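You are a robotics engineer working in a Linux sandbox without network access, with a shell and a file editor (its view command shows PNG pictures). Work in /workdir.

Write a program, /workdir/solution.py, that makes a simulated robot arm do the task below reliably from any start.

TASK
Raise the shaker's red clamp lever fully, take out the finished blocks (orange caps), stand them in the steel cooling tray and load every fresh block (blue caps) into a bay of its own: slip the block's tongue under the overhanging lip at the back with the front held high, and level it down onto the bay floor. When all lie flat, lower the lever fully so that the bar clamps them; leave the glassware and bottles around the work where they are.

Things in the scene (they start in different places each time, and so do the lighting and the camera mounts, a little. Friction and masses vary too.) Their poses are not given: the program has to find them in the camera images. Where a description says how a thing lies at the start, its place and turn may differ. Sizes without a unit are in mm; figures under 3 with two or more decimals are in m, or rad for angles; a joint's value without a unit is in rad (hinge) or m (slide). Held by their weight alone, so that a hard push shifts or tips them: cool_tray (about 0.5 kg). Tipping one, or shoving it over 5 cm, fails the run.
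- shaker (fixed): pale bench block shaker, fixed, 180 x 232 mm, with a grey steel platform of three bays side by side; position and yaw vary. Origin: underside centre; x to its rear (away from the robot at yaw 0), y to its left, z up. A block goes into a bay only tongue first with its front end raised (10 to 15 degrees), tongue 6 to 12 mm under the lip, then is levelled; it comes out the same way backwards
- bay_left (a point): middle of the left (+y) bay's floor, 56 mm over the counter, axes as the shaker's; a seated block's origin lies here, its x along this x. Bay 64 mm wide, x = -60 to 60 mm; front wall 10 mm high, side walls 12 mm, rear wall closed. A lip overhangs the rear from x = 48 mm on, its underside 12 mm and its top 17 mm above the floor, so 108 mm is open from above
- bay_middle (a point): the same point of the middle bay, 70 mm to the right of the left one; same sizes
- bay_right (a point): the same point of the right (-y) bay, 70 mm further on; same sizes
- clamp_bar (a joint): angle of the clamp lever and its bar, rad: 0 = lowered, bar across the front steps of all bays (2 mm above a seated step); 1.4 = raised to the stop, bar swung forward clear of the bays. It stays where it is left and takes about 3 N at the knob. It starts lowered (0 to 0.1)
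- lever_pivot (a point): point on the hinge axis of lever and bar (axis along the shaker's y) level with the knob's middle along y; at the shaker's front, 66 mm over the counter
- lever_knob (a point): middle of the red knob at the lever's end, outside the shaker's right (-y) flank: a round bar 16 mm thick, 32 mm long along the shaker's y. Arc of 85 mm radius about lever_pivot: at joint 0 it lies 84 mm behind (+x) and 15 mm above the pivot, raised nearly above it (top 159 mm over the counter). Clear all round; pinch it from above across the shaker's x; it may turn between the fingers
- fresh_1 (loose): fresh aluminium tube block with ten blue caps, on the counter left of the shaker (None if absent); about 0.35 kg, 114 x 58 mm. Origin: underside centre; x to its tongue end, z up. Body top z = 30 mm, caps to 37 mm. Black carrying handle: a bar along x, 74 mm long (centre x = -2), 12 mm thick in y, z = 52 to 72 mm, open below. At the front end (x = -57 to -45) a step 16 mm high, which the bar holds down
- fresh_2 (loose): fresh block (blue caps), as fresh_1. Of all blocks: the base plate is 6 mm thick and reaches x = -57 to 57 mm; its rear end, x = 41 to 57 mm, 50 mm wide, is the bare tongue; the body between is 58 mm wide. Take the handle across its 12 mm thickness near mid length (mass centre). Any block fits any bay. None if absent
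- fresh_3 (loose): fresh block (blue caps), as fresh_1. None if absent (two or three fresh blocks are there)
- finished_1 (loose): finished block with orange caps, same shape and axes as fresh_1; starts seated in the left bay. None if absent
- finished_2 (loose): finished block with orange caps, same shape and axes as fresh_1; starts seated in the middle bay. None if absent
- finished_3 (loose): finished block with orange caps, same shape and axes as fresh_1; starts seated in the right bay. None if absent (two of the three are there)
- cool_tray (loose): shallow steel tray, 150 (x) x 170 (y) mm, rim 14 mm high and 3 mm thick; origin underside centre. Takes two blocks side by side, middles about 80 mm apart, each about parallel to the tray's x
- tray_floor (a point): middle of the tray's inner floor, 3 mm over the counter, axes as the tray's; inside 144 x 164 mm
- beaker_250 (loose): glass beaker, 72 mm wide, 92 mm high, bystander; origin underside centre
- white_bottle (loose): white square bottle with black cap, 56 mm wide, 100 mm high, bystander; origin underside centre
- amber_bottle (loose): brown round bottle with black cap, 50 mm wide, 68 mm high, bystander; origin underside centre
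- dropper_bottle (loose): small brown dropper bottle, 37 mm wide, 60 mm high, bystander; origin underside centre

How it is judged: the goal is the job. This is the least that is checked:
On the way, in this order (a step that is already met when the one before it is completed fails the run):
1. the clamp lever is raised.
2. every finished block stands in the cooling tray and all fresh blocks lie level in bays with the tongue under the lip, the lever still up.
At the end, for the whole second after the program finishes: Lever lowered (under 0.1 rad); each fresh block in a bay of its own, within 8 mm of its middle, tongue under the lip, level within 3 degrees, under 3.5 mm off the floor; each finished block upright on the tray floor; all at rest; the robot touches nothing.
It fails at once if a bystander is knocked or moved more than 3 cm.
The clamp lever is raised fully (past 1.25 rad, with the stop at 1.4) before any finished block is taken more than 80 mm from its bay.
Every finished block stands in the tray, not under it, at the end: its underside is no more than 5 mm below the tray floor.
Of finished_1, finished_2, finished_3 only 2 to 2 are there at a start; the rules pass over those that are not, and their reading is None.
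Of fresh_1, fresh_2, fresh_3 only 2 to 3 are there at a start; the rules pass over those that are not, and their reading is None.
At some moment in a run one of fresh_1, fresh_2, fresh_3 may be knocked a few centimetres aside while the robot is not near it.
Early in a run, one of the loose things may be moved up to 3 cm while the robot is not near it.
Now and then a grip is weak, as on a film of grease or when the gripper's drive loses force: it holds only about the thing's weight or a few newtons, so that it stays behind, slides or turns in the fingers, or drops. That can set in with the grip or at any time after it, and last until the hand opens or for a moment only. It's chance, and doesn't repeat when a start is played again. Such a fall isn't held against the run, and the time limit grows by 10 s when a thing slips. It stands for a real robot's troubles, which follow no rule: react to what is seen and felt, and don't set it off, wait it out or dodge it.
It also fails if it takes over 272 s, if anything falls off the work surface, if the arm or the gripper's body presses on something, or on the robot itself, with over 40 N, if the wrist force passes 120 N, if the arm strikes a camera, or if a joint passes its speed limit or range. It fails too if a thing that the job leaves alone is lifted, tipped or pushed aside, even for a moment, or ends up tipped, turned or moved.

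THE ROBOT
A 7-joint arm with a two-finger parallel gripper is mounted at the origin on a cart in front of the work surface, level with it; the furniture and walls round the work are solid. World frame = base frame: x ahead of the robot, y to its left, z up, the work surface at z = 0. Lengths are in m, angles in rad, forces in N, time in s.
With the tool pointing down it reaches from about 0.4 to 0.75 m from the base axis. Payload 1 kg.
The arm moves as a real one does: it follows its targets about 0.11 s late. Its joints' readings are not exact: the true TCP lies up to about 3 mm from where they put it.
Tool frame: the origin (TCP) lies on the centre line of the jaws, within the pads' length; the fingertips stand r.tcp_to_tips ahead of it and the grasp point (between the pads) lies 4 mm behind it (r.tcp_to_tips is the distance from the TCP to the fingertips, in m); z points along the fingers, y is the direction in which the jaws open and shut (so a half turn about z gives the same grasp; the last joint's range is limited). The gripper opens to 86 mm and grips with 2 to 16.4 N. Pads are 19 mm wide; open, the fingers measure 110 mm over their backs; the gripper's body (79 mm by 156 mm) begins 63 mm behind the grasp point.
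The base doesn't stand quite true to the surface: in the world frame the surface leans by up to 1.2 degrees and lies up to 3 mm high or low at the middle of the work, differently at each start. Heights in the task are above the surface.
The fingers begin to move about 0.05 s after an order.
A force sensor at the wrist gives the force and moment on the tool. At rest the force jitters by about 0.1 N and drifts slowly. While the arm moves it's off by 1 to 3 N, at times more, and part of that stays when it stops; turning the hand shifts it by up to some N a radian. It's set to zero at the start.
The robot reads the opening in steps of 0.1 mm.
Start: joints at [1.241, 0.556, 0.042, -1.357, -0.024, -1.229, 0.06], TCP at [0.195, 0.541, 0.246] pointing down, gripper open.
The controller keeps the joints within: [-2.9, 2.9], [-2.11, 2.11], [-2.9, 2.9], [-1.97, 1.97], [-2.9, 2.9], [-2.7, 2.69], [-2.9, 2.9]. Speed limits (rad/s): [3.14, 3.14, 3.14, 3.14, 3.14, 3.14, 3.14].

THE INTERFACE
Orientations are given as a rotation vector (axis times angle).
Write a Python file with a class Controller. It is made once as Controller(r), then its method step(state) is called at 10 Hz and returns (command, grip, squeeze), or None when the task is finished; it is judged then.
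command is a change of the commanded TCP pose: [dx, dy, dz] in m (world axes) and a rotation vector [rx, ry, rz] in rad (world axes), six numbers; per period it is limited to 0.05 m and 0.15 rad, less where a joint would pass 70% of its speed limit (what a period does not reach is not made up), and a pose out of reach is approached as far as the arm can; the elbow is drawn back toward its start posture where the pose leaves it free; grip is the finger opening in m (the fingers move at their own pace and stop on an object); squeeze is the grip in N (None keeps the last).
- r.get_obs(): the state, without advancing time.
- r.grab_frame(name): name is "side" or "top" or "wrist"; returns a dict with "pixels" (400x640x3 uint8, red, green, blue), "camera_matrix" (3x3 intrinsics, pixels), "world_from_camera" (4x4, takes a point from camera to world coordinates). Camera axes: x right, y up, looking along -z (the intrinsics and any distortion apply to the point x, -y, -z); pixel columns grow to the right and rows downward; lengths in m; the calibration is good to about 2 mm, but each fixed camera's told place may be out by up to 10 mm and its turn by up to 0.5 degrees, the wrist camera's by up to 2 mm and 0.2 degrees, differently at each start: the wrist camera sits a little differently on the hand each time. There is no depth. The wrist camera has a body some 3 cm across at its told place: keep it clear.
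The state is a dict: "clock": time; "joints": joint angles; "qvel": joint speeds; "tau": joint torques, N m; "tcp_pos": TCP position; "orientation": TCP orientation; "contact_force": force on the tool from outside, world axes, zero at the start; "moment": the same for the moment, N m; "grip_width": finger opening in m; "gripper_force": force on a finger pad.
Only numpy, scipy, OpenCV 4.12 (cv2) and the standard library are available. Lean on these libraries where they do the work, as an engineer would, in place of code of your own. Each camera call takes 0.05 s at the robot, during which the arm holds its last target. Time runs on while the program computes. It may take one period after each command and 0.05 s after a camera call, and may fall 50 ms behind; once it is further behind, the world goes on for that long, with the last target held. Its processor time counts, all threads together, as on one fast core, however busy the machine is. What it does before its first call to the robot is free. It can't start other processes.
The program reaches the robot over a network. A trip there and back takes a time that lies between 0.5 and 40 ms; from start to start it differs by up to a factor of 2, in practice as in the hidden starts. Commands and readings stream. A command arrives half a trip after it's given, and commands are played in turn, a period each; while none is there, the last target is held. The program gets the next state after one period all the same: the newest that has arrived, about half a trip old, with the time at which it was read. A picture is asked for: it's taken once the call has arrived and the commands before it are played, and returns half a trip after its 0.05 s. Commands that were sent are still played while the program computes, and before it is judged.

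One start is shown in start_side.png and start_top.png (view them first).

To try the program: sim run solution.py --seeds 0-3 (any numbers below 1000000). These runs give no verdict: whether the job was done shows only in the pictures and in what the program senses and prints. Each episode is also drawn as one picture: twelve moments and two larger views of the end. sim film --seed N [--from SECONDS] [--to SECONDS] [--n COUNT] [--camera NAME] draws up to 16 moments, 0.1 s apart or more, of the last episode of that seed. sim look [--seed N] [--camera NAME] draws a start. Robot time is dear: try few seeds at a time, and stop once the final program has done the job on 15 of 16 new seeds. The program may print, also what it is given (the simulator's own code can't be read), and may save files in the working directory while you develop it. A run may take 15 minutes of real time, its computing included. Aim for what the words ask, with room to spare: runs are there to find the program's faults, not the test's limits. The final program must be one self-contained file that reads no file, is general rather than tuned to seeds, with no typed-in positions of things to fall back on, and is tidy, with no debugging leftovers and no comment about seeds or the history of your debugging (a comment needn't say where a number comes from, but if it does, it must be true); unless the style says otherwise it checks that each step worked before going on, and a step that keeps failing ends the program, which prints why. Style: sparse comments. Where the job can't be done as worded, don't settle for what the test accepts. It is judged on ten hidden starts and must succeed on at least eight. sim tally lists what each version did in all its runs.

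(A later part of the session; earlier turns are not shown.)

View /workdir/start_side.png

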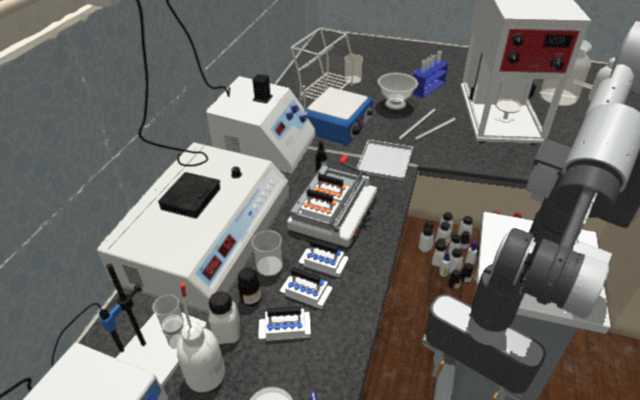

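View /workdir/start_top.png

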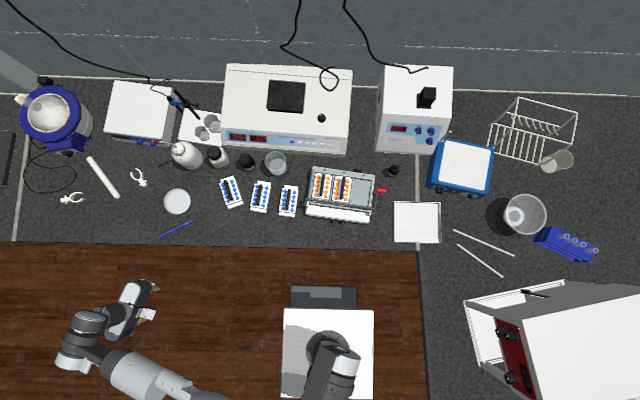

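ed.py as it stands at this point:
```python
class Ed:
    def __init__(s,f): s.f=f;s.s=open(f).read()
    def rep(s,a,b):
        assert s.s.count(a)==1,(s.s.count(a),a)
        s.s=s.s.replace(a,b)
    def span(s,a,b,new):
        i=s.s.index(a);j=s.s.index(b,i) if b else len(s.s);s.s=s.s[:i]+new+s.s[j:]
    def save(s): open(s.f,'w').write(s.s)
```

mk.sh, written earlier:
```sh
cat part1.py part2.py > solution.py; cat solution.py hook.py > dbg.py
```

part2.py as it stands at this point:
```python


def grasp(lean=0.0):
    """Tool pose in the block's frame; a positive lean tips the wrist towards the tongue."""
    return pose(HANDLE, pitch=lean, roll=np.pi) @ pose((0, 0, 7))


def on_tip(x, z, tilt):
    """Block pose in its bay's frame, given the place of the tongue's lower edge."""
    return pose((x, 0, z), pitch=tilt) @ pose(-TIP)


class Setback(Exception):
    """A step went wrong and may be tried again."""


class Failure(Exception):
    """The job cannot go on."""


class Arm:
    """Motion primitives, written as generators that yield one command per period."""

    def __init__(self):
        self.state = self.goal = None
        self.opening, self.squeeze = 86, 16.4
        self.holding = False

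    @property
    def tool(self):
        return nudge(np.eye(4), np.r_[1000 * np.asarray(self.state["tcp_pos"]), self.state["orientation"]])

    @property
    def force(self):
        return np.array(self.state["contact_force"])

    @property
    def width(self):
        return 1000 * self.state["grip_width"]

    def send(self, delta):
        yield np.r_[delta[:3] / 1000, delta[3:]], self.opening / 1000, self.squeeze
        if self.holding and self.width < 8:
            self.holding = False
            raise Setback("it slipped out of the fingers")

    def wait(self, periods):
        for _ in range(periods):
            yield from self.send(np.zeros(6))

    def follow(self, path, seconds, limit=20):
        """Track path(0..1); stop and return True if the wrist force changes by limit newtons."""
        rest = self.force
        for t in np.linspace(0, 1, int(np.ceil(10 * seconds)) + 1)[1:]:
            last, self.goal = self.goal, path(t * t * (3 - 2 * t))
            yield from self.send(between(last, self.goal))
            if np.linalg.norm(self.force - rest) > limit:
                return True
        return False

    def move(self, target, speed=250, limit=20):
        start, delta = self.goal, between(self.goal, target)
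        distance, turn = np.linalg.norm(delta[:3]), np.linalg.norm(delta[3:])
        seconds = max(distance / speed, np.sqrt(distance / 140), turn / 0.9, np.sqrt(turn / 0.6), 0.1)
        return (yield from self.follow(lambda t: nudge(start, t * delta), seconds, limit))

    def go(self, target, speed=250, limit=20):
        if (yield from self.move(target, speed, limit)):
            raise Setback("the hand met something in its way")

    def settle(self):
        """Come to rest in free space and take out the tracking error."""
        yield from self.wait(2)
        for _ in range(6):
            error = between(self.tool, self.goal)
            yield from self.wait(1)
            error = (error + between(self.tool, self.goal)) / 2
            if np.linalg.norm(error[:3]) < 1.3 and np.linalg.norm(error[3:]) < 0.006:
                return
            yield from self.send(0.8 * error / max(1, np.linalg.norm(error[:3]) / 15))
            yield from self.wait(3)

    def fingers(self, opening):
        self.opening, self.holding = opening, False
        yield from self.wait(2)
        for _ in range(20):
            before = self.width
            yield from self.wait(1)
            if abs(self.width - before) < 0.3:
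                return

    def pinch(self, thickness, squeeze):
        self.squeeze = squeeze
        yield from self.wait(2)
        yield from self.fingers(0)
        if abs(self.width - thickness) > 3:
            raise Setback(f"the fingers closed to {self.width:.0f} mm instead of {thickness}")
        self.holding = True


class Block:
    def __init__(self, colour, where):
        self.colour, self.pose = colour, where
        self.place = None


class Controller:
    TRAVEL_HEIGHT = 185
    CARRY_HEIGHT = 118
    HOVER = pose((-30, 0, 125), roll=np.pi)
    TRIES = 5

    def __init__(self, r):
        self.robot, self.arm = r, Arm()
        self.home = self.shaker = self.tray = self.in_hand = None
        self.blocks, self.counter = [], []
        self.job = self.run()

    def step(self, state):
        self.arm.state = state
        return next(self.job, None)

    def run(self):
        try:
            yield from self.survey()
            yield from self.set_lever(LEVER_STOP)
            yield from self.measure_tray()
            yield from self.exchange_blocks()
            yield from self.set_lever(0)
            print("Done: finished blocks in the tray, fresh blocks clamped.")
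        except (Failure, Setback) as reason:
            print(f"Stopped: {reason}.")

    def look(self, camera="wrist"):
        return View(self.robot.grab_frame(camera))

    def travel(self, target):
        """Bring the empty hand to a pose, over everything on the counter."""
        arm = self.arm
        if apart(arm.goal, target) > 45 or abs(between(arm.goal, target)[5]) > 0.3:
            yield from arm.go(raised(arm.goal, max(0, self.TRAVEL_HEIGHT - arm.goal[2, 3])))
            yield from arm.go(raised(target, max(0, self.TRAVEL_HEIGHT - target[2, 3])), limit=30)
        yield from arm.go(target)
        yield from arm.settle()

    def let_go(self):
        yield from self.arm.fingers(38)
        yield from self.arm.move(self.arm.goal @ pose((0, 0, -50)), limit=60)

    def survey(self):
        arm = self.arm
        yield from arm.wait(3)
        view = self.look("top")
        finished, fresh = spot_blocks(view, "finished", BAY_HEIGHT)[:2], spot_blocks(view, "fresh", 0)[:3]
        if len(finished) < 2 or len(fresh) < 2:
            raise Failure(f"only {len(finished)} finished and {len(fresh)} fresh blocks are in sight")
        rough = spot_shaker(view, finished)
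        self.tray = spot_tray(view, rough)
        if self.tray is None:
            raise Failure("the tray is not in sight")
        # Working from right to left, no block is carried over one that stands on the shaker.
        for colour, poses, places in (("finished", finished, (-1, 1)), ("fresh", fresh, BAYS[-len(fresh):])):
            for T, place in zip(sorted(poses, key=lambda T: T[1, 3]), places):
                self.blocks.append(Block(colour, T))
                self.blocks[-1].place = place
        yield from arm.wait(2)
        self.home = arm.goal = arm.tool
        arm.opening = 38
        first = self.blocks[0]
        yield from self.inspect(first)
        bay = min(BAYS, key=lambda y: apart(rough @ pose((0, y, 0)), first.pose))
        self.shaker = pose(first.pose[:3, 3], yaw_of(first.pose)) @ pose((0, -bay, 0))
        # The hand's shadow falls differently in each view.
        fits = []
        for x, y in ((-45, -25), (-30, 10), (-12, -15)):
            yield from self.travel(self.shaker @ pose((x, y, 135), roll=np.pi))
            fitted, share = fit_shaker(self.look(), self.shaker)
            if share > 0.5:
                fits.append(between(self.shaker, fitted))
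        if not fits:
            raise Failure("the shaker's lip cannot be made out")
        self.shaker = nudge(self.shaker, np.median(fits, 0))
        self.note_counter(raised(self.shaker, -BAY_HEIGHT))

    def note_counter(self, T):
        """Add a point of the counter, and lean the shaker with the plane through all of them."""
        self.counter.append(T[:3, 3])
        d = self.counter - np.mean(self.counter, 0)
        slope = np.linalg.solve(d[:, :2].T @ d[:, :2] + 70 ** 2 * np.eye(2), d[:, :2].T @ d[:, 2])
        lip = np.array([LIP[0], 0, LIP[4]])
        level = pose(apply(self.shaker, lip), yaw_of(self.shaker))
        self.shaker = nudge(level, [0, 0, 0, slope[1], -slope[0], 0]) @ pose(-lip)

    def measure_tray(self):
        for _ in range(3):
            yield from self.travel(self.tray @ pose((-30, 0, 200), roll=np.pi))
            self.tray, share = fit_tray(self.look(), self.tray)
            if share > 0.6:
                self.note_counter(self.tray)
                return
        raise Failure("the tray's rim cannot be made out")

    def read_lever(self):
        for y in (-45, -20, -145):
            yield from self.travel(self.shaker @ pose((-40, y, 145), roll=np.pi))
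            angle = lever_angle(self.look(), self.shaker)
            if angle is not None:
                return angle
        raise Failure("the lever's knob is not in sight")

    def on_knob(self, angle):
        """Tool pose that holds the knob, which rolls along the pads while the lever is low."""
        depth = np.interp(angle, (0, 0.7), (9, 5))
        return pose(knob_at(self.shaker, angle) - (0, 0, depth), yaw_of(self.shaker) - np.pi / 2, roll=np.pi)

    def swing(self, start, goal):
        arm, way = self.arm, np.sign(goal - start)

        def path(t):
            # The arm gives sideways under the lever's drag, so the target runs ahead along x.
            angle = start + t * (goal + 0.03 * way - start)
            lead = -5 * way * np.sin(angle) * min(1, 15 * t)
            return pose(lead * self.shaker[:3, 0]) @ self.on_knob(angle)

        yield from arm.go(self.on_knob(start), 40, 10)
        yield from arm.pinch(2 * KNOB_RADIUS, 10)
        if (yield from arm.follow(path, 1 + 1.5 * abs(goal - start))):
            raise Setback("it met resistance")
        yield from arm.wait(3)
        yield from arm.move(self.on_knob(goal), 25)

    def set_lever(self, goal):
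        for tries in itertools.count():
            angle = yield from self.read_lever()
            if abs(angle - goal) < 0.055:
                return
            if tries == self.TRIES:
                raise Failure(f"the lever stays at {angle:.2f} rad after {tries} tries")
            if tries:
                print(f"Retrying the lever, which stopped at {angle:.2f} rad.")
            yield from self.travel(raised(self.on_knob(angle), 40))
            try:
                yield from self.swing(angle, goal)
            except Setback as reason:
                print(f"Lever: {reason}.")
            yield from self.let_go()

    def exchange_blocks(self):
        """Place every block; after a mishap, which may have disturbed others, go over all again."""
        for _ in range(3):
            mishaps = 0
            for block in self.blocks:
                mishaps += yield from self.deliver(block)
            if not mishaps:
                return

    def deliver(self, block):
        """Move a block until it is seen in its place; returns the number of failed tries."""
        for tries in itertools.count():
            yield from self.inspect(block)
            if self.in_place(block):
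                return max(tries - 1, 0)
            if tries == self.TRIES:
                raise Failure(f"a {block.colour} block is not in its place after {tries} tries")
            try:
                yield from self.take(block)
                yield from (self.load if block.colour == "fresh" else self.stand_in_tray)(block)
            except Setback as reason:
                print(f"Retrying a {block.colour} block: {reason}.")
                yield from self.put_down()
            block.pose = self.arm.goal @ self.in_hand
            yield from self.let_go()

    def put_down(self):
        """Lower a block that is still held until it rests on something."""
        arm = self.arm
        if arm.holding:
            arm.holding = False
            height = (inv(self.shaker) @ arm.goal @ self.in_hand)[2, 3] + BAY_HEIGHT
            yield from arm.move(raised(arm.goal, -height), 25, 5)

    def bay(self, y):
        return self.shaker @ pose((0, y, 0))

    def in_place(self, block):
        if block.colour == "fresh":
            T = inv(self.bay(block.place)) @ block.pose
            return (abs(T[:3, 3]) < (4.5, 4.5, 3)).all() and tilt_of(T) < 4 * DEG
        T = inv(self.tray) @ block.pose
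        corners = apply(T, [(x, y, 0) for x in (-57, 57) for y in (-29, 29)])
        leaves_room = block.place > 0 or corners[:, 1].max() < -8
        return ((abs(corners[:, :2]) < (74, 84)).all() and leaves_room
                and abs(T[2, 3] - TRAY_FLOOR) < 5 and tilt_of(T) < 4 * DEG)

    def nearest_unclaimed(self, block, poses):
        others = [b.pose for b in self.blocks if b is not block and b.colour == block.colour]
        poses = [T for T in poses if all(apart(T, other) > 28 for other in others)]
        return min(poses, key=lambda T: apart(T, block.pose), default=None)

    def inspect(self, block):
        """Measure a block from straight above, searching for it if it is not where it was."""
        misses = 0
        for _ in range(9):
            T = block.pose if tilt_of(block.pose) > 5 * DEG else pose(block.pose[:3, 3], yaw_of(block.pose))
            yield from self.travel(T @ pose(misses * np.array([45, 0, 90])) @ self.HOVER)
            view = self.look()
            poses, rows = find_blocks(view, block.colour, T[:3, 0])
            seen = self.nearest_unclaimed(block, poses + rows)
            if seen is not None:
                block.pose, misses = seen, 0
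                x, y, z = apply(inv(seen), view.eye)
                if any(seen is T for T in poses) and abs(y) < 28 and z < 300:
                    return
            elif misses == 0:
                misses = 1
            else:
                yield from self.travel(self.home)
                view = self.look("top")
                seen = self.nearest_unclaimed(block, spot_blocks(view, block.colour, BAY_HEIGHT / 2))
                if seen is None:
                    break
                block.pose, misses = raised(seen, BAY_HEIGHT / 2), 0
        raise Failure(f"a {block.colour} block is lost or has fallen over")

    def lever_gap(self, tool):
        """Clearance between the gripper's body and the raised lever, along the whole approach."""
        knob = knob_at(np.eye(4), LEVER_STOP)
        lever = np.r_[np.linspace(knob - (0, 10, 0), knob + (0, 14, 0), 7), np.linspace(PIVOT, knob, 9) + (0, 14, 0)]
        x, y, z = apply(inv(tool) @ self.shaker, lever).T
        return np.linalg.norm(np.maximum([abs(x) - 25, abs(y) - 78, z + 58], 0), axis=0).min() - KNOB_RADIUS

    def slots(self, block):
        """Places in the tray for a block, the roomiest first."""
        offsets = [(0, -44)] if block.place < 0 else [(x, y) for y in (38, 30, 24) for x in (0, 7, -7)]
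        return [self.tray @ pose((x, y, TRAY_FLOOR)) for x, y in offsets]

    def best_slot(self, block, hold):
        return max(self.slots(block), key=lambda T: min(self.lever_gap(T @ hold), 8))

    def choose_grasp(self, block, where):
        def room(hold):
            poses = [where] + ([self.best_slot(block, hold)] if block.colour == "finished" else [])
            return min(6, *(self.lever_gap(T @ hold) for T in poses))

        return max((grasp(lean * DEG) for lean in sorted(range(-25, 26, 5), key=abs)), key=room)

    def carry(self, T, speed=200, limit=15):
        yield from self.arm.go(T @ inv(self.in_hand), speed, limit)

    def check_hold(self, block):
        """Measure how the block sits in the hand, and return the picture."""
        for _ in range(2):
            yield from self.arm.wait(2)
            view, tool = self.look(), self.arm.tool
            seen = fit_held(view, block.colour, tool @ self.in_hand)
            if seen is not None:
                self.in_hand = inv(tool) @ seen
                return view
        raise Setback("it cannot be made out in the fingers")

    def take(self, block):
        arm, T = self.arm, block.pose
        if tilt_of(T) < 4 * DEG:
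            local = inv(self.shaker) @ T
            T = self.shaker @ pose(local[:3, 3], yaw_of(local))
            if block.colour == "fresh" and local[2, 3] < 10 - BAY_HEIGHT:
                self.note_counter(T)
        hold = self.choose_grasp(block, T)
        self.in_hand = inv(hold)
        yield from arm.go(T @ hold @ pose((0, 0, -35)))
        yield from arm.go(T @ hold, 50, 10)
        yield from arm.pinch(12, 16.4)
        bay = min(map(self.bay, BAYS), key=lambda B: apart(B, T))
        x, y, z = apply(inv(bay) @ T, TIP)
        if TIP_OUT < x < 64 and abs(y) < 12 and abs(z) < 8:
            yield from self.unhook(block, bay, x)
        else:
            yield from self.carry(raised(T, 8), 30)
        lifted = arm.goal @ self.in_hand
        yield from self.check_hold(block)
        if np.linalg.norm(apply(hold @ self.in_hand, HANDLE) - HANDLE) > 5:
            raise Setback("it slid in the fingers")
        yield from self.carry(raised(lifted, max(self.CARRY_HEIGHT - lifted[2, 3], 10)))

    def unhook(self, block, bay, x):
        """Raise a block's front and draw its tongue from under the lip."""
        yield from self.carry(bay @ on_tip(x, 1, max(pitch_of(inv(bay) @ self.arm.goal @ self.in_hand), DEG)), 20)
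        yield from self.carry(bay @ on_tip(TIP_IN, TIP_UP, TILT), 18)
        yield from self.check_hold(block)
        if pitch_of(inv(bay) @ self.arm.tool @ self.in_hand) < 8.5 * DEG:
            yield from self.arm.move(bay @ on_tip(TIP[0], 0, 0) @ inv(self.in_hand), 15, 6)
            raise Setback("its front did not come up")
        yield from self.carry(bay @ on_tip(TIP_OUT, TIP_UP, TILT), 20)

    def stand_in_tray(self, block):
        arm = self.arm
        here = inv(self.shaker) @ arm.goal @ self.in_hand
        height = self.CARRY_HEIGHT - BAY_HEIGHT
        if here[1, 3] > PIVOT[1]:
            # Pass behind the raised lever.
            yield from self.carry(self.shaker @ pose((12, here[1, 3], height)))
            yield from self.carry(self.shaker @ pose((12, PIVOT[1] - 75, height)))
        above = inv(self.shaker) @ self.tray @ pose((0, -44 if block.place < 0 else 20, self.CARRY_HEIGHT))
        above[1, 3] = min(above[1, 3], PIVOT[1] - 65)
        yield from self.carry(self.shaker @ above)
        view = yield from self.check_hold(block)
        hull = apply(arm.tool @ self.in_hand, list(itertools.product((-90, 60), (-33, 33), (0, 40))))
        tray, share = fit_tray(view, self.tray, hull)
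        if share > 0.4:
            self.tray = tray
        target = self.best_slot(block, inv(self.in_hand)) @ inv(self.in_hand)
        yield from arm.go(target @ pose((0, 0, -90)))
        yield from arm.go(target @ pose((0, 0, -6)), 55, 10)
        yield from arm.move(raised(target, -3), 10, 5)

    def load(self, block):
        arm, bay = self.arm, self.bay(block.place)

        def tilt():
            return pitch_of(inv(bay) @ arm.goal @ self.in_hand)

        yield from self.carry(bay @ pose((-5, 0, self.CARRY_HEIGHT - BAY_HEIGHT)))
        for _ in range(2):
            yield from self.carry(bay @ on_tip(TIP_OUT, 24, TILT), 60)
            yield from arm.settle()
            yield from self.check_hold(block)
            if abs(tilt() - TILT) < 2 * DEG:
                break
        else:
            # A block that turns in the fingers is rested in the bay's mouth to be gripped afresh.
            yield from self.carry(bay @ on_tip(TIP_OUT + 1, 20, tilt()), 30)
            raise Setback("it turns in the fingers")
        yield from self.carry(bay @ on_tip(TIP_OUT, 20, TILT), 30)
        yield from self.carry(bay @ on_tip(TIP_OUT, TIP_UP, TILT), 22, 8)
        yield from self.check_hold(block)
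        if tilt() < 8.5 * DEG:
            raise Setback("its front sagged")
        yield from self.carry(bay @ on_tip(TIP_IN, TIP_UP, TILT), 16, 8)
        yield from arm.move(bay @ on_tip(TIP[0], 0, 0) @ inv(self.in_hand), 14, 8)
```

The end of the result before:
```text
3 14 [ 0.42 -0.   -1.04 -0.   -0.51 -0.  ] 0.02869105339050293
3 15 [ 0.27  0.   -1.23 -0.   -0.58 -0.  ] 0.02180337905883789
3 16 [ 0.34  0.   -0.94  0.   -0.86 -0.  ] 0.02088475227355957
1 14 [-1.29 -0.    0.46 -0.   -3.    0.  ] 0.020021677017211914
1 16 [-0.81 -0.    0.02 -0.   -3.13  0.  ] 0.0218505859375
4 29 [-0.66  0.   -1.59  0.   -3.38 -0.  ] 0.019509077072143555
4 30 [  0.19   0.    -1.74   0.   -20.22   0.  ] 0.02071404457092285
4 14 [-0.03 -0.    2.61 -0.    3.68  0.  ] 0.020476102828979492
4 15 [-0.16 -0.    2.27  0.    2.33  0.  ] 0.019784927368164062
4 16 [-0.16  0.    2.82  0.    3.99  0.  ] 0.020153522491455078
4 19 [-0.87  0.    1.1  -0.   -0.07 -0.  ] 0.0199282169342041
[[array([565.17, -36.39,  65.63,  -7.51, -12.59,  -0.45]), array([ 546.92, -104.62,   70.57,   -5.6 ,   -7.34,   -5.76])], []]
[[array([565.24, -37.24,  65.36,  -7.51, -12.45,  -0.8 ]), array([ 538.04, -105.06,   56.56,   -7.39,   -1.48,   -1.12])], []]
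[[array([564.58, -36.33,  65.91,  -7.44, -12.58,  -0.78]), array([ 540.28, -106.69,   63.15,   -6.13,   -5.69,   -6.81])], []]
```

```bash
cd /workdir; python3 - <<'E'
from ed import Ed
e=Ed('part2.py')
e.rep('''        yield from arm.pinch(12, 16.4)
''','''        yield from arm.pinch(12, 16.4)
        miss = apply(hold @ inv(arm.tool) @ T, HANDLE) - HANDLE
        self.in_hand = inv(hold) @ pose(miss * (1, 0, 1))
''')
e.save()
E
sh mk.sh; time sim run dbg.py --seeds 1-3,11,12,15,20,30; for k in $(seq 5 12); do echo == $k; grep -E "lever|True|None|fit_tray|fit_sh|lean -?[1-9]" d/t_$k.txt|cut -c1-100; done
```

```text
seed 1: ran (119.55 s, 2.08 s of it while the program computed)
  peaks (forces smoothed over 0.04 s; joint_speed as a share of its limit): {'wrist_N': 21.31, 'joint_speed': 0.36}
  printed:
    Lever: it met resistance.
    Done: finished blocks in the tray, fresh blocks clamped.
    log 6
seed 2: ran (123.77 s, 2.15 s of it while the program computed)
  peaks (forces smoothed over 0.04 s; joint_speed as a share of its limit): {'wrist_N': 22.47, 'joint_speed': 0.34}
  printed:
    Lever: it met resistance.
    Done: finished blocks in the tray, fresh blocks clamped.
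    log 7
seed 3: ran (93.32 s, 2.09 s of it while the program computed)
  peaks (forces smoothed over 0.04 s; joint_speed as a share of its limit): {'wrist_N': 10.28, 'joint_speed': 0.35}
  printed:
    Stopped: a fresh block is lost or has fallen over.
    log 5
seed 11: ran (128.35 s, 2.12 s of it while the program computed)
  peaks (forces smoothed over 0.04 s; joint_speed as a share of its limit): {'wrist_N': 21.57, 'joint_speed': 0.39}
  printed:
    Lever: it met resistance.
    Done: finished blocks in the tray, fresh blocks clamped.
    log 8
seed 12: ran (145.79 s, 1.98 s of it while the program computed)
  peaks (forces smoothed over 0.04 s; joint_speed as a share of its limit): {'wrist_N': 24.0, 'joint_speed': 0.33}
  printed:
    Retrying a fresh block: it cannot be made out in the fingers.
    Done: finished blocks in the tray, fresh blocks clamped.
    log 12
seed 15: ran (107.99 s, 2.04 s of it while the program computed)
  peaks (forces smoothed over 0.04 s; joint_speed as a share of its limit): {'wrist_N': 22.35, 'joint_speed': 0.34}
  printed:
    Lever: it met resistance.
    Done: finished blocks in the tray, fresh blocks clamped.
    log 10
seed 20: ran (105.33 s, 2.08 s of it while the program computed)
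  peaks (forces smoothed over 0.04 s; joint_speed as a share of its limit): {'wrist_N': 23.06, 'joint_speed': 0.34}
  printed:
    Lever: it met resistance.
    Done: finished blocks in the tray, fresh blocks clamped.
    log 9
seed 30: ran (106.33 s, 2.09 s of it while the program computed)
  peaks (forces smoothed over 0.04 s; joint_speed as a share of its limit): {'wrist_N': 24.09, 'joint_speed': 0.34}
  printed:
    Done: finished blocks in the tray, fresh blocks clamped.
    log 11
seed 1 drawn, picture: /workdir/pics/film_15_1.png
seed 2 drawn, picture: /workdir/pics/film_15_2.png
seed 3 drawn, picture: /workdir/pics/film_15_3.png
seed 11 drawn, picture: /workdir/pics/film_15_11.png
seed 12 drawn, picture: /workdir/pics/film_15_12.png
seed 15 drawn, picture: /workdir/pics/film_15_15.png
seed 20 drawn, picture: /workdir/pics/film_15_20.png
seed 30 drawn, picture: /workdir/pics/film_15_30.png
8 run
== 5
8.8 #2 fit_shaker [540.8 -41.6  54.4   2.    0.    0.4] [ 0.  -0.  -0.6 -0.1 -0.  -0.4] 0.82
9.7 #3 fit_shaker [542.3 -41.3  54.9   1.9  -0.1   0.1] [-1.5 -0.3 -1.1  0.   0.1 -0.1] 1.0
10.6 #4 fit_shaker [542.7 -41.3  54.7   1.9  -0.   -0.1] [-1.8 -0.2 -0.9  0.1  0.   0.1] 0.57
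11.6 #5 lever_angle 0.07
24.3 #6 lever_angle 1.41
26.3 #7 fit_tray [ 452.4 -303.5   -5.6    2.3   -0.2   -0. ] 1.0
38.7 #11 fit_tray [ 452.2 -303.7   -5.6    2.4   -0.5   -0. ] 0.58
43.8 #12 in_place finished -1 True [  1.2 -45.2   3.1   0.   -1.1  -0.1]
54.8 #16 fit_tray [ 453.1 -303.5   -5.5    2.3   -0.6   -0.1] 0.62
59.9 #17 in_place finished 1 True [-5.5 23.3  3.6  0.  -0.8  0.1]
80.7 #23 in_place fresh 0 True [ 1.1 -0.3  0.1 -0.1 -1.  -0.8]
== 6
7.2 #2 fit_shaker [557.6 -10.6  55.    8.3   0.1  -0.2] [ 0.8  0.8  1.6 -0.1 -0.1  0.2] 0.28
8.2 #3 fit_shaker [560.8 -10.5  55.4   8.3   0.    0.2] [-2.4  1.1  1.2 -0.1 -0.  -0.2] 0.86
9.6 #4 fit_shaker [560.3 -10.4  55.1   8.3   0.1  -0.2] [-1.9  1.   1.5  0.  -0.1  0.2] 0.78
10.5 #5 lever_angle 0.03
23.4 #6 lever_angle 1.405
25.3 #7 fit_tray [ 475.2 -254.2    2.4    6.3    0.2   -0. ] 1.0
35.5 #11 fit_tray [ 474.7 -254.7    2.4    6.2    0.4   -0. ] 0.56
40.5 #12 in_place finished -1 True [ -0.2 -43.5   2.5  -0.1   1.2  -0.3]
52.0 #16 fit_tray [ 475.5 -254.3    2.4    6.3    0.6   -0.1] 0.61
57.0 #17 in_place finished 1 True [ 0.3 38.8  3.  -0.1  0.7 -0.2]
72.5 #22 in_place fresh -70 True [  2.3 -68.2   1.5  -0.   -0.5  -0.4]
87.7 #27 in_place fresh 0 True [ 3.1  2.4  1.2  0.2 -0.5 -0.6]
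103.5 #32 in_place fresh 70 True [ 2.6 70.8  1.1 -0.  -0.5 -0.3]
105.2 #33 lever_angle 1.42
118.2 #34 lever_angle 0.005
== 7
8.7 #2 fit_shaker [547.6 -40.8  54.2  -6.6   0.1   0.5] [-0.1 -0.1 -0.7 -0.1 -0.1 -0.5] 0.82
9.7 #3 fit_shaker [549.  -40.9  54.6  -6.5  -0.    0.2] [-1.5 -0.2 -1.  -0.1  0.  -0.2] 0.96
10.6 #4 fit_shaker [549.  -40.9  54.4  -6.5  -0.   -0.1] [-1.4 -0.1 -0.8 -0.1  0.   0.1] 0.93
11.6 #5 lever_angle 0.04
24.4 #6 lever_angle 1.395
26.4 #7 fit_tray [ 493.4 -333.4   -5.3   -0.8   -0.1    0. ] 1.0
38.2 #11 fit_tray [ 492.8 -333.4   -5.3   -0.8   -0.3   -0.1] 0.56
44.4 #12 in_place finished -1 True [  1.1 -44.1   2.   -0.2  -0.1   1.1]
55.3 #16 fit_tray [ 493.7 -332.9   -5.3   -0.8   -0.3    0. ] 0.62
60.3 #17 in_place finished 1 True [ 0.7 37.5  3.2  0.  -0.1  0.6]
76.9 #22 in_place fresh -70 True [  0.2 -70.8   0.2  -0.3  -0.6   0.1]
92.4 #27 in_place fresh 0 True [ 2.4 -0.1  0.2 -0.3 -0.2  0.4]
108.7 #33 in_place fresh 70 True [ 2.1 70.3  0.5 -0.2 -0.4  0.4]
110.3 #34 lever_angle 1.41
122.3 #35 lever_angle 0.01
== 8
8.4 #2 fit_shaker [542.4 -32.6  53.1  -7.6   0.1   0.2] [ 0.1 -0.3  1.4  0.1 -0.1 -0.2] 0.92
9.4 #3 fit_shaker [543.2 -32.9  54.   -7.4   0.1   0.4] [-0.8 -0.2  0.4 -0.2 -0.1 -0.4] 1.0
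10.3 #4 fit_shaker [543.1 -33.1  53.4  -7.5   0.1   0.2] [-0.7  0.   1.1 -0.  -0.1 -0.2] 1.0
11.2 #5 lever_angle 0.07
24.5 #6 lever_angle 1.425
26.4 #7 fit_tray [ 454.5 -269.3   -0.4    2.9   -0.1   -0.2] 1.0
36.9 #11 fit_tray [ 454.6 -269.5   -0.5    2.9   -0.3   -0.4] 0.58
42.0 #12 in_place finished -1 True [ -0.3 -45.5   2.2  -0.1  -0.2  -0.2]
45.0 #13 lean -20
53.6 #16 fit_tray [ 453.7 -269.5   -0.5    2.8   -0.4   -0.4] 0.25
60.0 #17 in_place finished 1 True [-7.3 28.4  2.2  0.1 -0.  -0. ]
75.7 #22 in_place fresh -70 True [  1.9 -70.9   0.5  -0.1  -0.7  -0. ]
95.2 #29 in_place fresh 0 True [ 1.6 -0.5  0.5 -0.  -0.7 -0.2]
112.6 #34 in_place fresh 70 True [ 2.9 69.5  0.8 -0.  -1.   0.1]
114.4 #35 lever_angle 1.42
127.0 #36 lever_angle -0.025
== 9
8.7 #2 fit_shaker [549.5 -32.1  59.1   1.3   0.1  -0.6] [-1.1 -0.6  1.2 -0.4 -0.1  0.6] 0.6
9.7 #3 fit_shaker [550.  -32.3  59.4   1.1   0.   -0.1] [-1.6 -0.4  0.9 -0.1 -0.   0.1] 0.96
10.6 #4 fit_shaker [549.8 -32.3  59.    0.9   0.   -0.1] [-1.4 -0.4  1.3  0.  -0.   0.1] 0.92
11.6 #5 lever_angle 0.015
24.5 #6 lever_angle 1.425
26.5 #7 fit_tray [ 475.2 -310.4    5.7    3.3   -0.1   -0.2] 1.0
36.7 #11 fit_tray [ 475.2 -310.7    5.6    3.3   -0.3   -0.3] 0.58
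42.2 #12 in_place finished -1 True [  0.8 -45.8   3.6  -0.1  -0.4  -0.9]
53.3 #16 fit_tray [ 475.8 -310.4    5.7    3.4   -0.3   -0.5] 0.62
58.4 #17 in_place finished 1 True [-0.1 28.3  3.3 -0.1 -0.6 -0.6]
74.2 #22 in_place fresh 0 True [ 1.2 -0.8  1.2 -0.1 -0.9 -0.5]
89.4 #27 in_place fresh 70 True [ 2.7 70.   1.1 -0.1 -0.7 -0.6]
91.0 #28 lever_angle 1.415
103.9 #29 lever_angle -0.015
== 10
6.9 #2 fit_shaker [566.7 -17.6  53.5  -7.4   0.   -0.1] [ 0.6  0.7  1.1  0.1 -0.   0.1] 0.79
8.4 #3 fit_shaker [568.  -18.3  53.9  -7.3   0.1   0.8] [-0.8  1.2  0.8 -0.  -0.1 -0.8] 0.94
9.3 #4 fit_shaker [567.8 -18.   53.6  -7.3   0.   -0.1] [-0.6  0.9  1.1  0.  -0.   0.1] 1.0
10.3 #5 lever_angle 0.04
23.2 #6 lever_angle 1.39
25.1 #7 fit_tray [ 503.4 -266.    -5.8   -2.8    0.     0.1] 1.0
35.7 #11 fit_held None
36.0 #12 fit_tray [ 502.8 -266.1   -5.8   -2.8    0.     0.1] 0.58
41.1 #13 in_place finished -1 True [  0.8 -42.8   2.9   0.    0.1   0.3]
44.1 #14 lean 5
52.3 #17 fit_tray [ 504.1 -265.9   -5.9   -2.8    0.     0.3] 0.61
59.0 #18 in_place finished 1 True [ 7.4 39.5  3.9  0.   0.1 -0. ]
75.1 #23 in_place fresh 0 True [ 1.4  1.5  1.  -0.  -0.8 -0.4]
92.9 #29 in_place fresh 70 True [ 2.6 72.1  1.  -0.  -0.7 -0.1]
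94.6 #30 lever_angle 1.41
106.6 #31 lever_angle 0.01
== 11
7.6 #2 fit_shaker [546.7 -33.6  55.6   2.4   0.    0.5] [ 0.5  0.8  0.  -0.3 -0.  -0.5] 0.81
8.6 #3 fit_shaker [547.9 -33.1  56.5   2.2  -0.1   0.4] [-0.7  0.4 -0.9 -0.1  0.1 -0.4] 0.82
9.4 #4 fit_shaker [547.6 -33.2  56.    2.1   0.   -0.2] [-0.4  0.4 -0.4  0.1 -0.   0.2] 0.96
10.4 #5 lever_angle 0.03
23.3 #6 lever_angle 1.425
25.2 #7 fit_tray [ 449.1 -267.7    0.8   -4.8   -0.2   -0.2] 1.0
35.5 #11 fit_tray [ 448.7 -268.1    0.7   -4.7   -0.6   -0.3] 0.56
40.6 #12 in_place finished -1 True [  1.3 -45.    2.7  -0.   -0.4  -0.7]
43.5 #13 lean -5
51.8 #16 fit_tray [ 449.2 -267.8    0.7   -4.8   -0.7   -0.4] 0.62
56.7 #17 in_place finished 1 True [-5.9 23.1  2.7 -0.1 -0.2 -0.9]
73.9 #23 in_place fresh 0 True [ 2.2 -0.3 -0.1 -0.1 -0.8 -0.4]
89.6 #28 in_place fresh 70 True [ 2.  69.7  0.1 -0.1 -0.8 -0.8]
91.2 #29 lever_angle 1.415
104.9 #30 lever_angle -0.015
== 12
7.7 #2 fit_shaker [548.9 -13.2  59.3  -5.    0.   -0.1] [-1.4 -0.4  1.4  0.  -0.   0.1] 0.43
8.7 #3 fit_shaker [550.  -13.5  60.3  -5.    0.    0.4] [-2.5 -0.2  0.4 -0.  -0.  -0.4] 0.92
9.6 #4 fit_shaker [549.8 -13.4  59.7  -5.    0.   -0.2] [-2.3 -0.3  1.1  0.  -0.   0.2] 1.0
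10.5 #5 lever_angle 0.06
23.8 #6 lever_angle 1.395
25.9 #7 fit_tray [ 488.8 -360.9    6.1    3.7   -0.1   -0.2] 0.96
36.3 #11 fit_tray [ 489.7 -361.1    6.1    3.5   -0.2   -0.3] 0.61
43.0 #12 in_place finished -1 True [  0.9 -45.3   3.7  -0.2  -0.8  -0.5]
55.1 #16 fit_tray [ 489.1 -360.9    6.1    3.8   -0.2   -0.4] 0.62
61.1 #17 in_place finished 1 True [ 1.6 36.3  3.4 -0.1 -0.7 -0.5]
71.1 #21 fit_held None
71.3 #22 fit_held None
87.5 #28 in_place fresh -70 True [  1.7 -69.   -0.5  -0.3  -1.1  -0.3]
102.1 #33 in_place fresh 0 True [ 2.7 -0.6  0.5 -0.2 -0.4 -0.1]
117.0 #38 in_place fresh 70 True [ 2.5 70.7  0.4 -0.  -0.4 -0.4]
121.0 #39 in_place finished -1 True [  1.3 -45.7   3.6  -0.4  -0.7  -0.7]
124.0 #40 in_place finished 1 True [ 1.4 36.4  3.3 -0.1 -0.4 -0.3]
127.6 #41 in_place fresh -70 True [  0.7 -68.7   0.5  -0.2  -0.3  -0.3]
128.9 #42 in_place fresh 0 True [ 2.6 -0.7  0.6 -0.2 -0.4 -0.2]
130.2 #43 in_place fresh 70 True [ 2.5 70.8  0.5 -0.  -0.4 -0.2]
131.8 #44 lever_angle 1.385
144.4 #45 lever_angle -0.015

real	4m23.115s
user	0m0.037s
sys	0m0.015s
```

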